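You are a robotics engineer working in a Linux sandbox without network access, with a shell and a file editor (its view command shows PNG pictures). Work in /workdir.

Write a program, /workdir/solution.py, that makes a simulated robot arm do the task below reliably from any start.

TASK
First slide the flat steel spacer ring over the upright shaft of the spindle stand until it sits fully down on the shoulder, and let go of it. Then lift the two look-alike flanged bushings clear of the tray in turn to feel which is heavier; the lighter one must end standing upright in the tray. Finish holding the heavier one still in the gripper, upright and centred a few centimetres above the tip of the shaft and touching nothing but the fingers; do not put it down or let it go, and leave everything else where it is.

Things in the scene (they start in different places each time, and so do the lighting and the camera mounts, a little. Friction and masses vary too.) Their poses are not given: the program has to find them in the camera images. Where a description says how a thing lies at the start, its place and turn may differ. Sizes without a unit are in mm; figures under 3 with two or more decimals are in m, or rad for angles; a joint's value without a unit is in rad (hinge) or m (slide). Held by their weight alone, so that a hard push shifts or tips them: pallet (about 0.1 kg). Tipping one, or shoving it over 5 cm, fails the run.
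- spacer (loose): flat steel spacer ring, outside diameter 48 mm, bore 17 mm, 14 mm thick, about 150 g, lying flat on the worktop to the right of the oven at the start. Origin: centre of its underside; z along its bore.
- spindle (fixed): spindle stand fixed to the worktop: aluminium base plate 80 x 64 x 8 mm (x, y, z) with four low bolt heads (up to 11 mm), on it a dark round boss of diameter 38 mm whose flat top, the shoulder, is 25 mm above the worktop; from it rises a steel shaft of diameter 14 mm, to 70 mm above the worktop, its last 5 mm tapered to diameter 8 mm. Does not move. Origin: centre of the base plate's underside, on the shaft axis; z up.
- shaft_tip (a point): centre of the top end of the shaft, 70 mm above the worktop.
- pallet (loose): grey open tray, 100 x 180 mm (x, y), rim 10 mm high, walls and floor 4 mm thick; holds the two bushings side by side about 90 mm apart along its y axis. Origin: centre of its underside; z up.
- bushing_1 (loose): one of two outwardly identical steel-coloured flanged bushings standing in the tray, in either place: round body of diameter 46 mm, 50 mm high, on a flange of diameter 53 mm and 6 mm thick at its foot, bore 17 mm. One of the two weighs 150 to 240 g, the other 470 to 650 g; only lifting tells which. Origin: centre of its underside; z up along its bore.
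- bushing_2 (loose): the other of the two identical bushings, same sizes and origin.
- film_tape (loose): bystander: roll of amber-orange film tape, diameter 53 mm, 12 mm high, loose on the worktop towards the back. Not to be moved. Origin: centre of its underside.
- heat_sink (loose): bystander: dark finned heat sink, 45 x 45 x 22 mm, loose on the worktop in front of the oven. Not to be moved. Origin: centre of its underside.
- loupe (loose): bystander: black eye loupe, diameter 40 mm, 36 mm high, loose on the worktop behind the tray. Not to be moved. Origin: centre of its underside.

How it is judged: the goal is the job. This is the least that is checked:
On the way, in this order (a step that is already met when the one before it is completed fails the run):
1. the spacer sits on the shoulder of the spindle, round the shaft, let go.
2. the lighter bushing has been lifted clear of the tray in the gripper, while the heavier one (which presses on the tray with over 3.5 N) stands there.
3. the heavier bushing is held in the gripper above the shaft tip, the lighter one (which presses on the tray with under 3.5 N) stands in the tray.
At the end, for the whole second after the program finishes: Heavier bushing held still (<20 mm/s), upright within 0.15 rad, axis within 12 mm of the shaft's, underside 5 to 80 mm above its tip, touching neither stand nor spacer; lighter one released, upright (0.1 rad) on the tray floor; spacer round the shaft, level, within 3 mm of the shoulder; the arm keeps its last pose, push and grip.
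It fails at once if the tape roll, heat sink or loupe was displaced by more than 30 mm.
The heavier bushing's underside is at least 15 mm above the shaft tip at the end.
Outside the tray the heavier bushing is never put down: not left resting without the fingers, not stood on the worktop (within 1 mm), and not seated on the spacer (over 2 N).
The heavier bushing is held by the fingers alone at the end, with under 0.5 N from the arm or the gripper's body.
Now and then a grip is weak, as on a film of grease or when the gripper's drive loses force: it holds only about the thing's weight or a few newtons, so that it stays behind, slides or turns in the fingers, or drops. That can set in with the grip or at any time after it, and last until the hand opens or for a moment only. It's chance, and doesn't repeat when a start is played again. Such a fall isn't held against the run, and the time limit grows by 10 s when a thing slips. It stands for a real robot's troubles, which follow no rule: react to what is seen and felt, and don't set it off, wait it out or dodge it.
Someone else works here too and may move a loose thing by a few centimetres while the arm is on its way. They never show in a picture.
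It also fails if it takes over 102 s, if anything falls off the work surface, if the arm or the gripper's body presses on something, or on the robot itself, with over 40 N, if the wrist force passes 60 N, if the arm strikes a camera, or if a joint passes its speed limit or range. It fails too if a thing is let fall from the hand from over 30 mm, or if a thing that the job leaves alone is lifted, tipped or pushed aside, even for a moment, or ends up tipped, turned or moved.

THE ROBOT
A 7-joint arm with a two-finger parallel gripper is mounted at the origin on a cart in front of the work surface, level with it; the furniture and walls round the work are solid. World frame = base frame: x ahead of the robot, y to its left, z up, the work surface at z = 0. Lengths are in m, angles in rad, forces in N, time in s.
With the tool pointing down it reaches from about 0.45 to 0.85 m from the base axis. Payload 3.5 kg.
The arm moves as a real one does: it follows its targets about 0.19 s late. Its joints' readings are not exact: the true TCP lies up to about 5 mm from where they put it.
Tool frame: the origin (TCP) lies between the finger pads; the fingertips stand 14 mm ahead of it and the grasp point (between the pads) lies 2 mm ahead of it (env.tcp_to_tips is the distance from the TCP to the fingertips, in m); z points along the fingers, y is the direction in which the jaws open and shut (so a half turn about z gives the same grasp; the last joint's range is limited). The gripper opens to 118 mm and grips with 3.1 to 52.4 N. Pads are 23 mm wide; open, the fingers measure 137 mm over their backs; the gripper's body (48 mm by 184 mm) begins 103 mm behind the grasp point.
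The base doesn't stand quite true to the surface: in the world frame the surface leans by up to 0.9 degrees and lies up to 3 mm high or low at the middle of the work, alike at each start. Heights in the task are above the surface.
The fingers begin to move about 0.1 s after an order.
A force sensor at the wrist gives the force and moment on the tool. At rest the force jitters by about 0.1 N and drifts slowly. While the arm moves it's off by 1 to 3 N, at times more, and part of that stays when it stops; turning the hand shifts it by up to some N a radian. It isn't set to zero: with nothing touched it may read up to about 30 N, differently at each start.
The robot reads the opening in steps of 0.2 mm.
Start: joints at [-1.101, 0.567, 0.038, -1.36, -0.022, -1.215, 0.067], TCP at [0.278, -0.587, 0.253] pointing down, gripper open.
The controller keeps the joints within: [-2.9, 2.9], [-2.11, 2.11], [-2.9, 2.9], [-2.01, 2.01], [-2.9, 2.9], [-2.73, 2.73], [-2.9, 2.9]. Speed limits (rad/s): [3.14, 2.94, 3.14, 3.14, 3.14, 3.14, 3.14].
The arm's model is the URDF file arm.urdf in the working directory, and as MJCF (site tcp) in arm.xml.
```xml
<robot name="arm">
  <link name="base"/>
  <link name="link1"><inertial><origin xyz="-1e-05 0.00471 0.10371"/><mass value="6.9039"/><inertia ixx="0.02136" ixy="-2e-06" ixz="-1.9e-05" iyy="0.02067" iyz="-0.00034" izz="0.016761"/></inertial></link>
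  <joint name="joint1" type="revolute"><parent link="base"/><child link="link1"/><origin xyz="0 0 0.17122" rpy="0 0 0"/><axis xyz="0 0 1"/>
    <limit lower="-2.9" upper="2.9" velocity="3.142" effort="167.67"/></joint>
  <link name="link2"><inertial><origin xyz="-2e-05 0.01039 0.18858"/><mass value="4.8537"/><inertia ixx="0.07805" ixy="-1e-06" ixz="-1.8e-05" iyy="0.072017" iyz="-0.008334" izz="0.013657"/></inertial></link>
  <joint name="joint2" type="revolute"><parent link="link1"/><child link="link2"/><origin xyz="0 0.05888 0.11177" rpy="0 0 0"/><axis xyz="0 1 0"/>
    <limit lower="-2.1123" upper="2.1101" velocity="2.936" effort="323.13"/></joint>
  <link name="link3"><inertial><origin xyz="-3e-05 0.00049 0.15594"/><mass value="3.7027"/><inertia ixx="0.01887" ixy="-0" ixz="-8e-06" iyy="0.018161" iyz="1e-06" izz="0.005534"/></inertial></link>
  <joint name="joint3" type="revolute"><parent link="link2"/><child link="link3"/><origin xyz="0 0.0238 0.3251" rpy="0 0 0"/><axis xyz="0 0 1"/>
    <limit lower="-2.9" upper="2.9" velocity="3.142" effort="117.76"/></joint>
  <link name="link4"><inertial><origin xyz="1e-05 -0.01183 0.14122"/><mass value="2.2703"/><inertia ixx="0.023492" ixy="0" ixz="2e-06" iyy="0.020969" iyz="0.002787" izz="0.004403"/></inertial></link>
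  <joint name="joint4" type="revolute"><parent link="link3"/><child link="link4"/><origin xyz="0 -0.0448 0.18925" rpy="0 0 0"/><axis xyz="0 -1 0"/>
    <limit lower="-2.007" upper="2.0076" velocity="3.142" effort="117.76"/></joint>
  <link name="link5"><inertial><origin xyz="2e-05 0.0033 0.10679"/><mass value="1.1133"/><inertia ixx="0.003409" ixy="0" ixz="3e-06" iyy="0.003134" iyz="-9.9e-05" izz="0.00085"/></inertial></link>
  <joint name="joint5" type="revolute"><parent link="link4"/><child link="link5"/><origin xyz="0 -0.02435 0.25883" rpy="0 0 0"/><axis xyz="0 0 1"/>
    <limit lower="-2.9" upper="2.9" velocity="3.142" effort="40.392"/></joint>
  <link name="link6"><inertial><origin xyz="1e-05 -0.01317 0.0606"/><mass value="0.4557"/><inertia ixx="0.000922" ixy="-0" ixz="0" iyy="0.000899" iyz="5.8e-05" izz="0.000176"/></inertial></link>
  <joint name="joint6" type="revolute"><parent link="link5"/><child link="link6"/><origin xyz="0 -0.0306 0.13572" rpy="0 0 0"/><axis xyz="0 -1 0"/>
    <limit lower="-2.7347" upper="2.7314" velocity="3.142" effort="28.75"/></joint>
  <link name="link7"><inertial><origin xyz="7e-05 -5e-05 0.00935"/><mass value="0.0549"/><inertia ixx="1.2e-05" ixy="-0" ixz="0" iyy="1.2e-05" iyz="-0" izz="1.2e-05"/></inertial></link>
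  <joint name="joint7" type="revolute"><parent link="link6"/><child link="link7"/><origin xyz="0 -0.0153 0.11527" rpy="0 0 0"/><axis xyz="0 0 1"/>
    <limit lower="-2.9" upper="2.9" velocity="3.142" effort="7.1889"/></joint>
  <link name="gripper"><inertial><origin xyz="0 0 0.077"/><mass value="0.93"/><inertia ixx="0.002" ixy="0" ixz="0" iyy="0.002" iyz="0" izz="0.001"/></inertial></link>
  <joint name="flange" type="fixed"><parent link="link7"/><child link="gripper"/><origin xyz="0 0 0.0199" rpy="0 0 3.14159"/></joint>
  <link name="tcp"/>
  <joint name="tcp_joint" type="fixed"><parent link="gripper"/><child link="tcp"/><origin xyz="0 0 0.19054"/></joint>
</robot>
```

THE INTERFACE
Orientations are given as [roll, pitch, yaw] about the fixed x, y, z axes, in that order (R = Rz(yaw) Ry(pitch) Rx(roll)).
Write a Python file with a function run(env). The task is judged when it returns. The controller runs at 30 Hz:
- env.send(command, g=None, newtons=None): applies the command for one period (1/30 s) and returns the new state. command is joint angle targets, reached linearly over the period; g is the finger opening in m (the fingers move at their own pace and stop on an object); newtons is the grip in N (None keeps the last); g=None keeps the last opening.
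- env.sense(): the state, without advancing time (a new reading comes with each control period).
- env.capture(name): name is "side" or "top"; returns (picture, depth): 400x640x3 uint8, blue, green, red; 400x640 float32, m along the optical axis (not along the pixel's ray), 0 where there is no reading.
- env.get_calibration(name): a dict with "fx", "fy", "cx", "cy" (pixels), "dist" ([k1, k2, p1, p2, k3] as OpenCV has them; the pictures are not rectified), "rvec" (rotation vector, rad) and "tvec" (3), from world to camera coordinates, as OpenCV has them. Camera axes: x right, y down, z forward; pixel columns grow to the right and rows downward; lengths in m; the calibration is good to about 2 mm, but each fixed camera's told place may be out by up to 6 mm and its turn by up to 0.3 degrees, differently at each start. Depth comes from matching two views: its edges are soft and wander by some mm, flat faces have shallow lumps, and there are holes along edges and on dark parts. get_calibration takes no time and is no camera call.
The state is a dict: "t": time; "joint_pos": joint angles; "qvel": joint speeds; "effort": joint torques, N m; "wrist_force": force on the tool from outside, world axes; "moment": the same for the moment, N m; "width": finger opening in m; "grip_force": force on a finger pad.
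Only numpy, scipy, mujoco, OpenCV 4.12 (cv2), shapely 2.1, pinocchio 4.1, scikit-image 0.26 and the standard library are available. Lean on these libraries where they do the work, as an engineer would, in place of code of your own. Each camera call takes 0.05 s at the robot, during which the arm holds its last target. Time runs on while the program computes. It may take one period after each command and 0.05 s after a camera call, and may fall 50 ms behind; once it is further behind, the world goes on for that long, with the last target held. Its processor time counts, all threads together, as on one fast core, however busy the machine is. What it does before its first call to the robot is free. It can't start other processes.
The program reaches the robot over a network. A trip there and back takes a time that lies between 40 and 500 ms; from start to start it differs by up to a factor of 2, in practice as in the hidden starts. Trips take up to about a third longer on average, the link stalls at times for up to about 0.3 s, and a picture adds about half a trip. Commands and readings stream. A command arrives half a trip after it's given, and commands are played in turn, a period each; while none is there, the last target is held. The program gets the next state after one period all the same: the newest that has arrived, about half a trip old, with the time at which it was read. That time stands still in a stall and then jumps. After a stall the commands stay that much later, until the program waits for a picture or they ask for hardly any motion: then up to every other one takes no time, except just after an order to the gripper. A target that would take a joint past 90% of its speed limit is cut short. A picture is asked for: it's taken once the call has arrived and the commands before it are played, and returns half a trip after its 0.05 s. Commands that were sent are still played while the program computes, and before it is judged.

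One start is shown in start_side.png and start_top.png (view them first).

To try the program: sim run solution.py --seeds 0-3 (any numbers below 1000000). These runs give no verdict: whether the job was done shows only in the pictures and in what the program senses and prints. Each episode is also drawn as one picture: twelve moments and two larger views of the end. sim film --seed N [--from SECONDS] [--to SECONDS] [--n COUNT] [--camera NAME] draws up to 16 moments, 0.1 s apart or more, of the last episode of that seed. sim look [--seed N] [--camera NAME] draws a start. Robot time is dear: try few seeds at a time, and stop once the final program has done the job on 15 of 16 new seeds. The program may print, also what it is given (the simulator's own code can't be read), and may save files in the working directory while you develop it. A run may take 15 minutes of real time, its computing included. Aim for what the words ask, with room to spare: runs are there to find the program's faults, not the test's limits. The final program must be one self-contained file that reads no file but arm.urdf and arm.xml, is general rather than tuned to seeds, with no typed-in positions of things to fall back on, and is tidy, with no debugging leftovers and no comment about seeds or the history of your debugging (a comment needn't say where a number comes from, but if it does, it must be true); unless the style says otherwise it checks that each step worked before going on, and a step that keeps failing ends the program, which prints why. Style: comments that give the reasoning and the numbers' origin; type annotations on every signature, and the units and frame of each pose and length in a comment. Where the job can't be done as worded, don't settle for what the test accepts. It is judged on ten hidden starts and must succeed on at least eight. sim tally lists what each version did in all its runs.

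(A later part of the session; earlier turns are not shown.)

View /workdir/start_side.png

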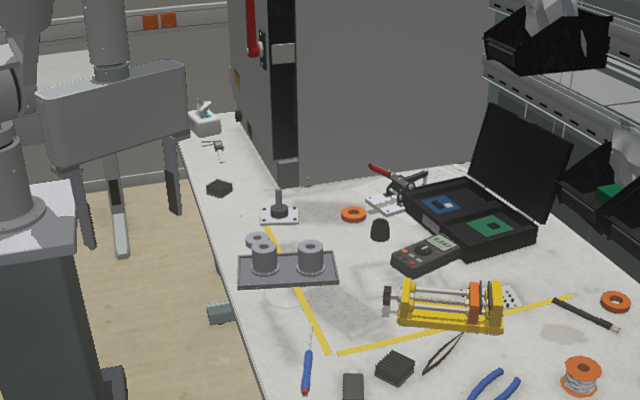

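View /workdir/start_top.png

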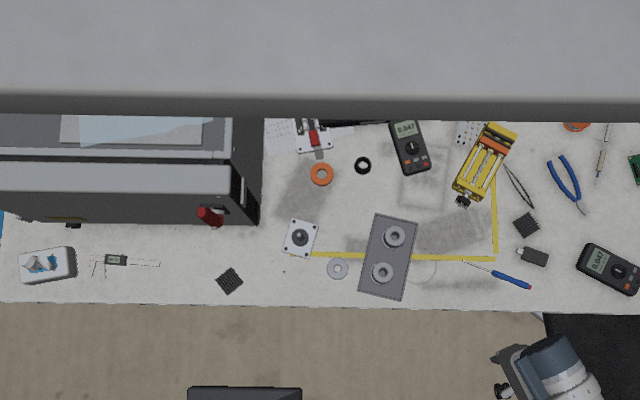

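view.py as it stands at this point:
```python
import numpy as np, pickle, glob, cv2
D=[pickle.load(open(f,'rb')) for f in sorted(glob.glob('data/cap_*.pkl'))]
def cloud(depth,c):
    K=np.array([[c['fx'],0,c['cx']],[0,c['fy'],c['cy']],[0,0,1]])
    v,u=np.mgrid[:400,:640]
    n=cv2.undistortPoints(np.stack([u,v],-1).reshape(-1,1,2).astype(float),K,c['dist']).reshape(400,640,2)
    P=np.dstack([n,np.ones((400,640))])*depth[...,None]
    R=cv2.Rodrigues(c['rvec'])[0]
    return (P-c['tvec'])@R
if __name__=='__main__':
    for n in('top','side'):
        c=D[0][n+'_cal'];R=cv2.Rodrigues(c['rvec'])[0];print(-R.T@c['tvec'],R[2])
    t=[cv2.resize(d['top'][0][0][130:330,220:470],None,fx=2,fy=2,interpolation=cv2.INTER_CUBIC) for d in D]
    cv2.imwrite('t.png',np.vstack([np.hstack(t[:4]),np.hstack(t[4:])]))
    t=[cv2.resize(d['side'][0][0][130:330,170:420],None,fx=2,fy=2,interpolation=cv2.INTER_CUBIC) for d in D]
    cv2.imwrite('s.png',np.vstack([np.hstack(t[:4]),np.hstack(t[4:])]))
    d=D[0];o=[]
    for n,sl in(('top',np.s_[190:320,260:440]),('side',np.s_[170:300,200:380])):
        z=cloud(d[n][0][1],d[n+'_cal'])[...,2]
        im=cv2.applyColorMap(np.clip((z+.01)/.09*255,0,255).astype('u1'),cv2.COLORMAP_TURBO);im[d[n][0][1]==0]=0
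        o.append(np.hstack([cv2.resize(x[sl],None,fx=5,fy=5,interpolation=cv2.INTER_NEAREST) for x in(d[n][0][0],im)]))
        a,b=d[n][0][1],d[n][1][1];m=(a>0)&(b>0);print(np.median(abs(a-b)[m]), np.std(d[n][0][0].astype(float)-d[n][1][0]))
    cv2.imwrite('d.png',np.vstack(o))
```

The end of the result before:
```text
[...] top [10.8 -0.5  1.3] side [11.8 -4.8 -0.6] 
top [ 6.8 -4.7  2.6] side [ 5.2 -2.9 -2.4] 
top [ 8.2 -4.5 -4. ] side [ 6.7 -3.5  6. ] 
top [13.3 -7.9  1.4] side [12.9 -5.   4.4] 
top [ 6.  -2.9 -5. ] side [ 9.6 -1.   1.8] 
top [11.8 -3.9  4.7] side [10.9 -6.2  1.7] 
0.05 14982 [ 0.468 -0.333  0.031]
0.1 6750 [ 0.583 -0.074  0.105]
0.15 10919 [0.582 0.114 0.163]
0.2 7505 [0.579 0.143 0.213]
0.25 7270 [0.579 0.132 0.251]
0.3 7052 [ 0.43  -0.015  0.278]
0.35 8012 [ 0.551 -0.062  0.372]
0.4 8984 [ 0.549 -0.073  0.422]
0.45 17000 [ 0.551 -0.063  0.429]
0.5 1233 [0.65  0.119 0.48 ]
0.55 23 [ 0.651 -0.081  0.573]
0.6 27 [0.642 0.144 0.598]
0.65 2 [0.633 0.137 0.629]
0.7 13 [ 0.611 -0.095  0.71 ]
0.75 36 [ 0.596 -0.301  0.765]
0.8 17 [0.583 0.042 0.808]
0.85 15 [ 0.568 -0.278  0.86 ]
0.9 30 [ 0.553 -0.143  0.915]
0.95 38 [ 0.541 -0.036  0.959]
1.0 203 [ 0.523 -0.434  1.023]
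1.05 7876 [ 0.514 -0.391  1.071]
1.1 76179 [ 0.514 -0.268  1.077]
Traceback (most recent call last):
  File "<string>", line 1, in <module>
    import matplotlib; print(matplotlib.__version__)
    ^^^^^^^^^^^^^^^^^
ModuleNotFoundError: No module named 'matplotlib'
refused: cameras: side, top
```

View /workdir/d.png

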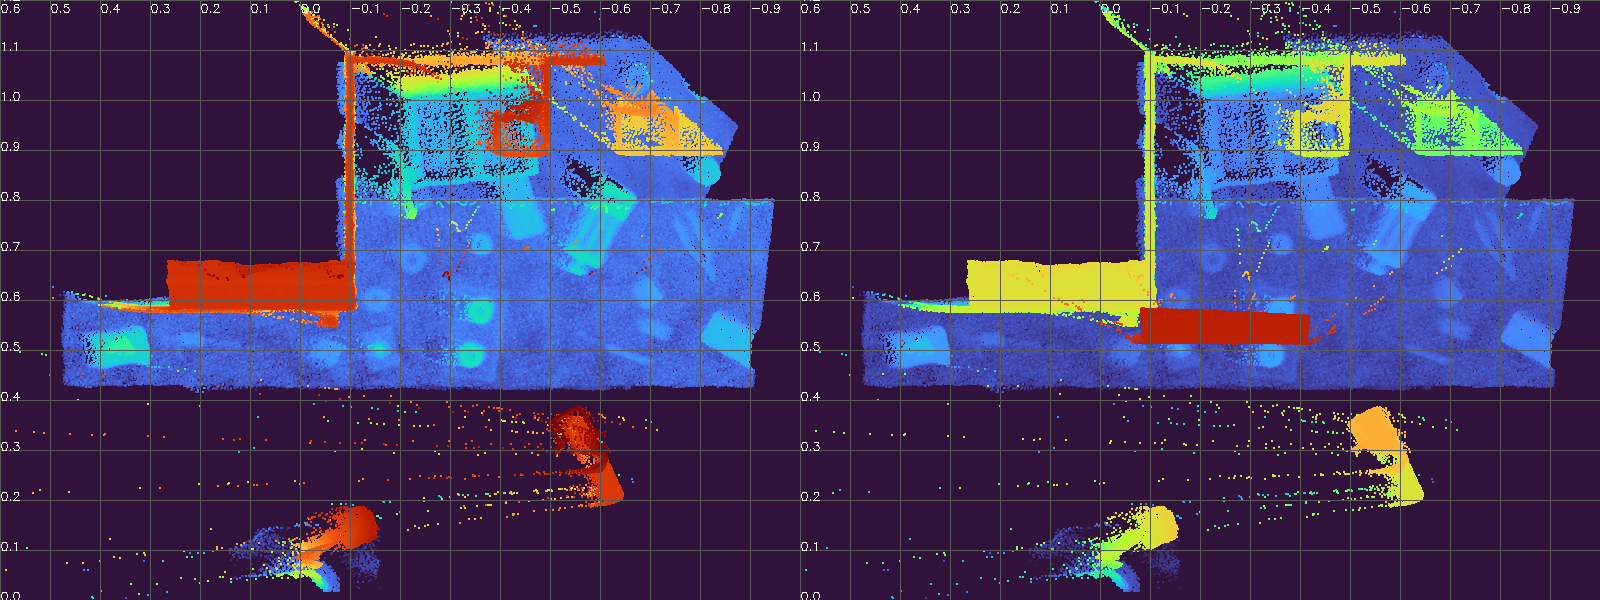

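```bash
cd /workdir; cat > ex1.py <<'E'
import numpy as np, pickle, time, mujoco
from scipy.spatial.transform import Rotation as Rot
m=mujoco.MjModel.from_xml_path('arm.xml');d=mujoco.MjData(m)
def fk(q):
    d.qpos[:]=q;mujoco.mj_kinematics(m,d);mujoco.mj_comPos(m,d);return d.site_xpos[0].copy(),d.site_xmat[0].reshape(3,3).copy()
def ik(p,R,q):
    q=q.copy();J=np.zeros((6,7))
    for i in range(30):
        a,B=fk(q);e=np.r_[p-a,Rot.from_matrix(R@B.T).as_rotvec()]
        if abs(e).max()<1e-5:break
        mujoco.mj_jacSite(m,d,J[:3],J[3:],0);J[:,2]=0
        q+=J.T@np.linalg.solve(J@J.T+1e-5*np.eye(6),e)
    return q
def RR(yaw,t=0):
    y=np.array([np.cos(yaw),np.sin(yaw),0]);z=np.array([0,0,-1.]);return np.c_[np.cross(y,z),y,z]@Rot.from_rotvec([0,t,0]).as_matrix()
def run(env):
    q=env.sense()['joint_pos'].copy();p,R=fk(q);print(p,R,env.tcp_to_tips)
    cur=np.r_[p,np.arctan2(R[1,1],R[0,1]),0];print(cur)
    y0=0 if abs(cur[3])<1.6 else np.pi*np.sign(cur[3])
    log=[];caps=[]
    def go(x,T,g=None):
        nonlocal q,cur
        x=np.array(x,float);x[3]+=y0;n=int(T*30)
        for i in range(1,n+25):
            s=min(i/n,1);s=s**3*(10-15*s+6*s*s);c=cur+(x-cur)*s
            q=ik(c[:3],RR(*c[3:]),q);log.append((c,q,env.send(q,g)))
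        cur=x
    def cap():
        caps.append(dict(top=env.capture('top'),side=env.capture('side'),s=env.sense()))
    cap()
    go([.5,-.45,.15,0,0],1.5,.075);cap()
    go([.55,-.27,.11,0,0],1.3);cap()
    go([.55,-.27,.09,0,0],.6,0.0);cap()
    go([.55,-.27,.11,0,0],.6,0.02);cap()
    go([.55,-.27,.11,0,.3],1,0.048);cap()
    go([.55,-.30,.11,1.57,0],1.5,.075);cap()
    pickle.dump(dict(log=log,caps=caps,top_cal=env.get_calibration('top'),side_cal=env.get_calibration('side')),open('data/ex1.pkl','wb'))
E
python - <<'E'
from ex1 import *
q=np.array([-1.101, 0.567, 0.038, -1.36, -0.022, -1.215, 0.067]);print(fk(q));print(RR(0,.3),RR(np.pi,.3))
E
for s in $(seq 8 31); do sim look --seed $s --camera top; done | tail -2; ls pics
```

```text
(array([ 0.27841001, -0.58745525,  0.25230401]), array([[ 4.28219500e-01, -9.03674734e-01, -1.89469317e-04],
       [-9.03674753e-01, -4.28219488e-01, -1.02618752e-04],
       [ 1.15995199e-05,  2.15161989e-04, -9.99999977e-01]]))
[[ 0.          1.          0.        ]
 [ 0.95533649  0.          0.29552021]
 [ 0.29552021  0.         -0.95533649]] [[-1.16994977e-16 -1.00000000e+00 -3.61907875e-17]
 [-9.55336489e-01  1.22464680e-16 -2.95520207e-01]
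 [ 2.95520207e-01  0.00000000e+00 -9.55336489e-01]]
picture: /workdir/pics/look_24.png
picture: /workdir/pics/look_25.png
look_10.png
look_11.png
look_12.png
look_13.png
look_14.png
look_15.png
look_16.png
look_17.png
look_18.png
look_19.png
look_2.png
look_20.png
look_21.png
look_22.png
look_23.png
look_24.png
look_25.png
look_3.png
look_4.png
look_5.png
look_6.png
look_7.png
look_8.png
look_9.png
```

```bash
cd /workdir; sed -i 's/0,.3\],1,0.048/0,-.3],1,0.048/; s/go(\[.55,-.30,.11,1.57,0\]/go([.52,-.30,.11,1.57,0]/' ex1.py; sim run ex1.py --seeds 0; python - <<'E'
import cv2,numpy as np,pickle
I=[cv2.imread('pics/look_%d.png'%i) for i in range(2,26)];print(I[0].shape)
I=[cv2.resize(cv2.resize(i,(640,400))[120:330,200:470],None,fx=1.2,fy=1.2) for i in I]
cv2.imwrite('t.png',np.vstack([np.hstack(I[k:k+6]) for k in range(0,24,6)]))
d=pickle.load(open('data/ex1.pkl','rb'))
C=d['caps'][1:]
cv2.imwrite('s.png',np.vstack([np.hstack([c[n][0] for c in C[k:k+3]]) for k in(0,3) for n in('side','top')]))
E
```

View /workdir/t.png

View /workdir/s.png

```text
seed 0: ran (15.37 s, 0.05 s of it while the program computed)
  peaks (forces smoothed over 0.04 s; joint_speed as a share of its limit): {'wrist_N': 0.95, 'joint_speed': 0.51}
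  printed:
    [ 0.27844162 -0.58704131  0.25176903] [[ 4.28502127e-01 -9.03540608e-01 -5.44601293e-04]
     [-9.03539721e-01 -4.28502470e-01  1.26729952e-03]
     [-1.37841958e-03 -5.09716398e-05 -9.99999049e-01]] 0.014
    [ 0.27844162 -0.58704131  0.25176903 -2.69875793  0.        ]
seed 0 drawn, picture: /workdir/pics/film_9_0.png
1 run
(400, 640, 3)
```

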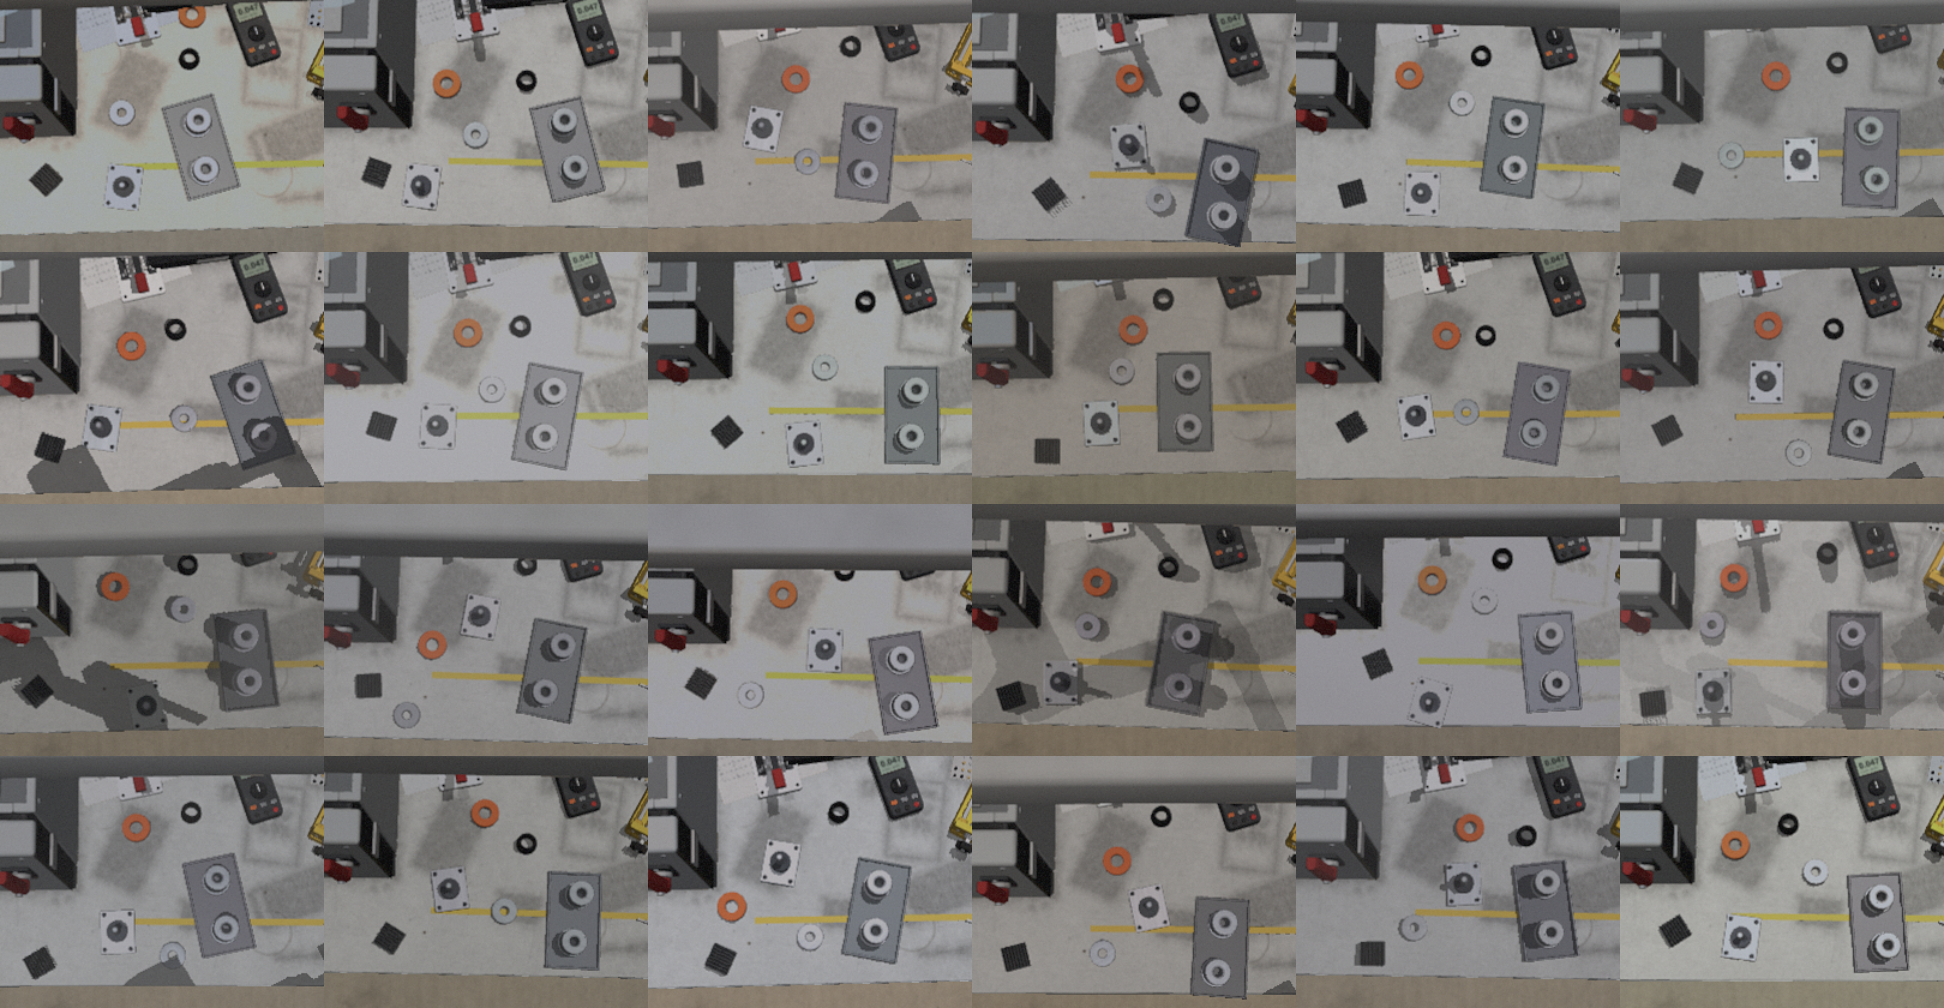

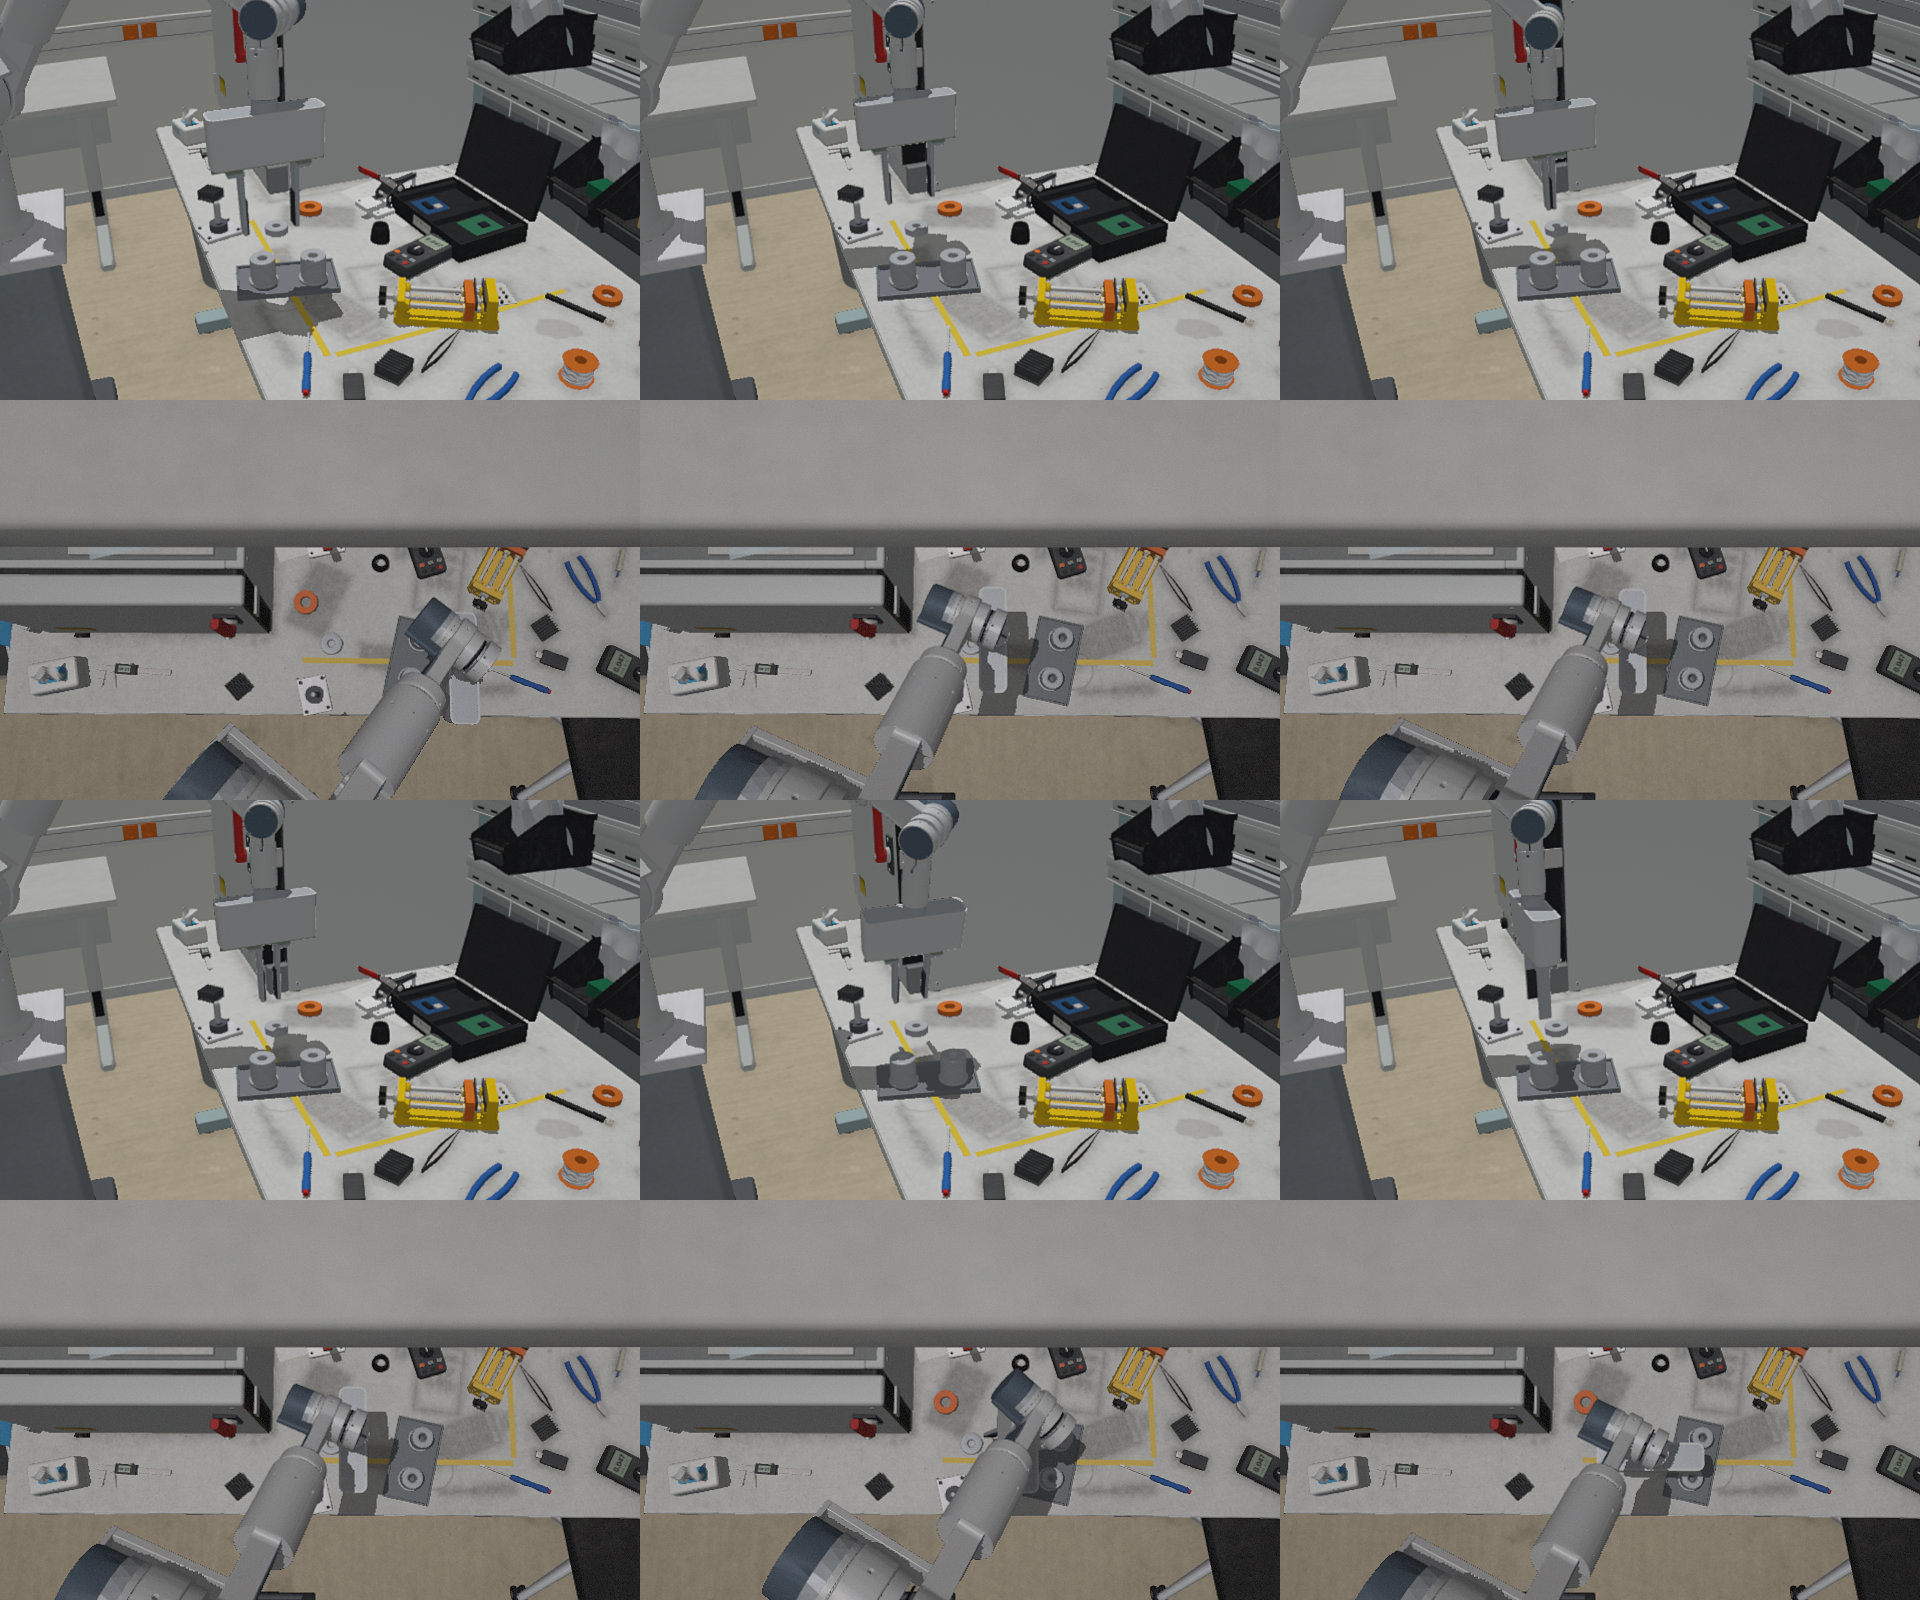

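```bash
cd /workdir; cat > plot.py <<'E'
import numpy as np, cv2
def plot(t,series,W=1700,H=210):
    rows=[]
    for name,Y in series:
        Y=np.array(Y,float).reshape(len(t),-1);im=np.full((H,W,3),255,'u1');lo,hi=np.nanmin(Y),np.nanmax(Y)+1e-9
        X=lambda a:60+(a-t[0])/(t[-1]-t[0])*(W-70)
        for v in np.linspace(lo,hi,5):
            y=int(H-15-(v-lo)/(hi-lo)*(H-30));cv2.line(im,(60,y),(W,y),(220,220,220));cv2.putText(im,'%.4g'%v,(0,y+4),0,.4,(0,0,0))
        for a in range(int(t[0])+1,int(t[-1])+1):
            cv2.line(im,(int(X(a)),0),(int(X(a)),H),(230,230,230));cv2.putText(im,str(a),(int(X(a)),H-2),0,.35,(0,0,0))
        for k in range(Y.shape[1]):
            cv2.polylines(im,[np.c_[X(t),H-15-(Y[:,k]-lo)/(hi-lo)*(H-30)].astype('i4')],False,[(0,0,220),(0,160,0),(220,0,0),(0,0,0)][k%4])
        cv2.putText(im,name,(70,14),0,.5,(0,0,0));rows.append(im)
    return np.vstack(rows)
E
cat > v3.py <<'E'
from view import *; from ex1 import m,d as md,fk; import mujoco; from plot import plot
E=pickle.load(open('data/ex1.pkl','rb'))
rows=[]
for name in('tcp','link5'):
  ims=[np.zeros((600,500,3),'u1') for _ in range(3)]
  for c in E['caps']:
    p,R=fk(c['s']['joint_pos'])
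    if name!='tcp':p,R=md.body(name).xpos.copy(),md.body(name).xmat.reshape(3,3).copy()
    for n,col in(('top',(0,255,255)),('side',(255,200,0))):
        P=(cloud(c[n][1],E[n+'_cal'])[c[n][1]>0]-p)@R
        z0=-.17 if name=='tcp' else 0
        P=P[(abs(P[:,0])<.12)&(abs(P[:,1])<.14)&(abs(P[:,2]-z0)<.199)]-[0,0,z0]
        for im,(a,b) in zip(ims,((0,2),(1,2),(0,1))):
            im[(300+P[:,b]*1500).astype(int),(250+P[:,a]*1500).astype(int)]=col
  for im in ims:
    for k in range(-4,5):
        cv2.line(im,(250+k*75,0),(250+k*75,600),(80,80,80+100*(k==0)));cv2.line(im,(0,300+k*75),(500,300+k*75),(80,80,80+100*(k==0)))
  rows.append(np.hstack(ims))
cv2.imwrite('d.png',np.vstack(rows))
L=E['log'];t=np.arange(len(L))/30;S=[l[2] for l in L]
F=np.array([s['wrist_force'] for s in S]);M=np.array([s['moment'] for s in S])
P=np.array([fk(s['joint_pos'])[0] for s in S]);C=np.array([l[0][:3] for l in L])
def res(s):
    md.qpos[:]=s['joint_pos'];mujoco.mj_forward(m,md);return (s['effort']-md.qfrc_bias)[[1,3,5]]
cv2.imwrite('t.png',plot(t,[('cmd',C),('err mm',np.clip((P-C)*1e3,-3,3)),('F',F-F[0]),('M',M-M[0]),('tau',[res(s) for s in S]),('w',[s['width'] for s in S])]))
c=E['caps'];cv2.imwrite('s.png',np.hstack([cv2.resize(c[k]['side'][0][70:260,195:335],None,fx=4.5,fy=4.5,interpolation=cv2.INTER_CUBIC) for k in(1,5,6)]))
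E
python v3.py
```

View /workdir/d.png

View /workdir/t.png

View /workdir/s.png

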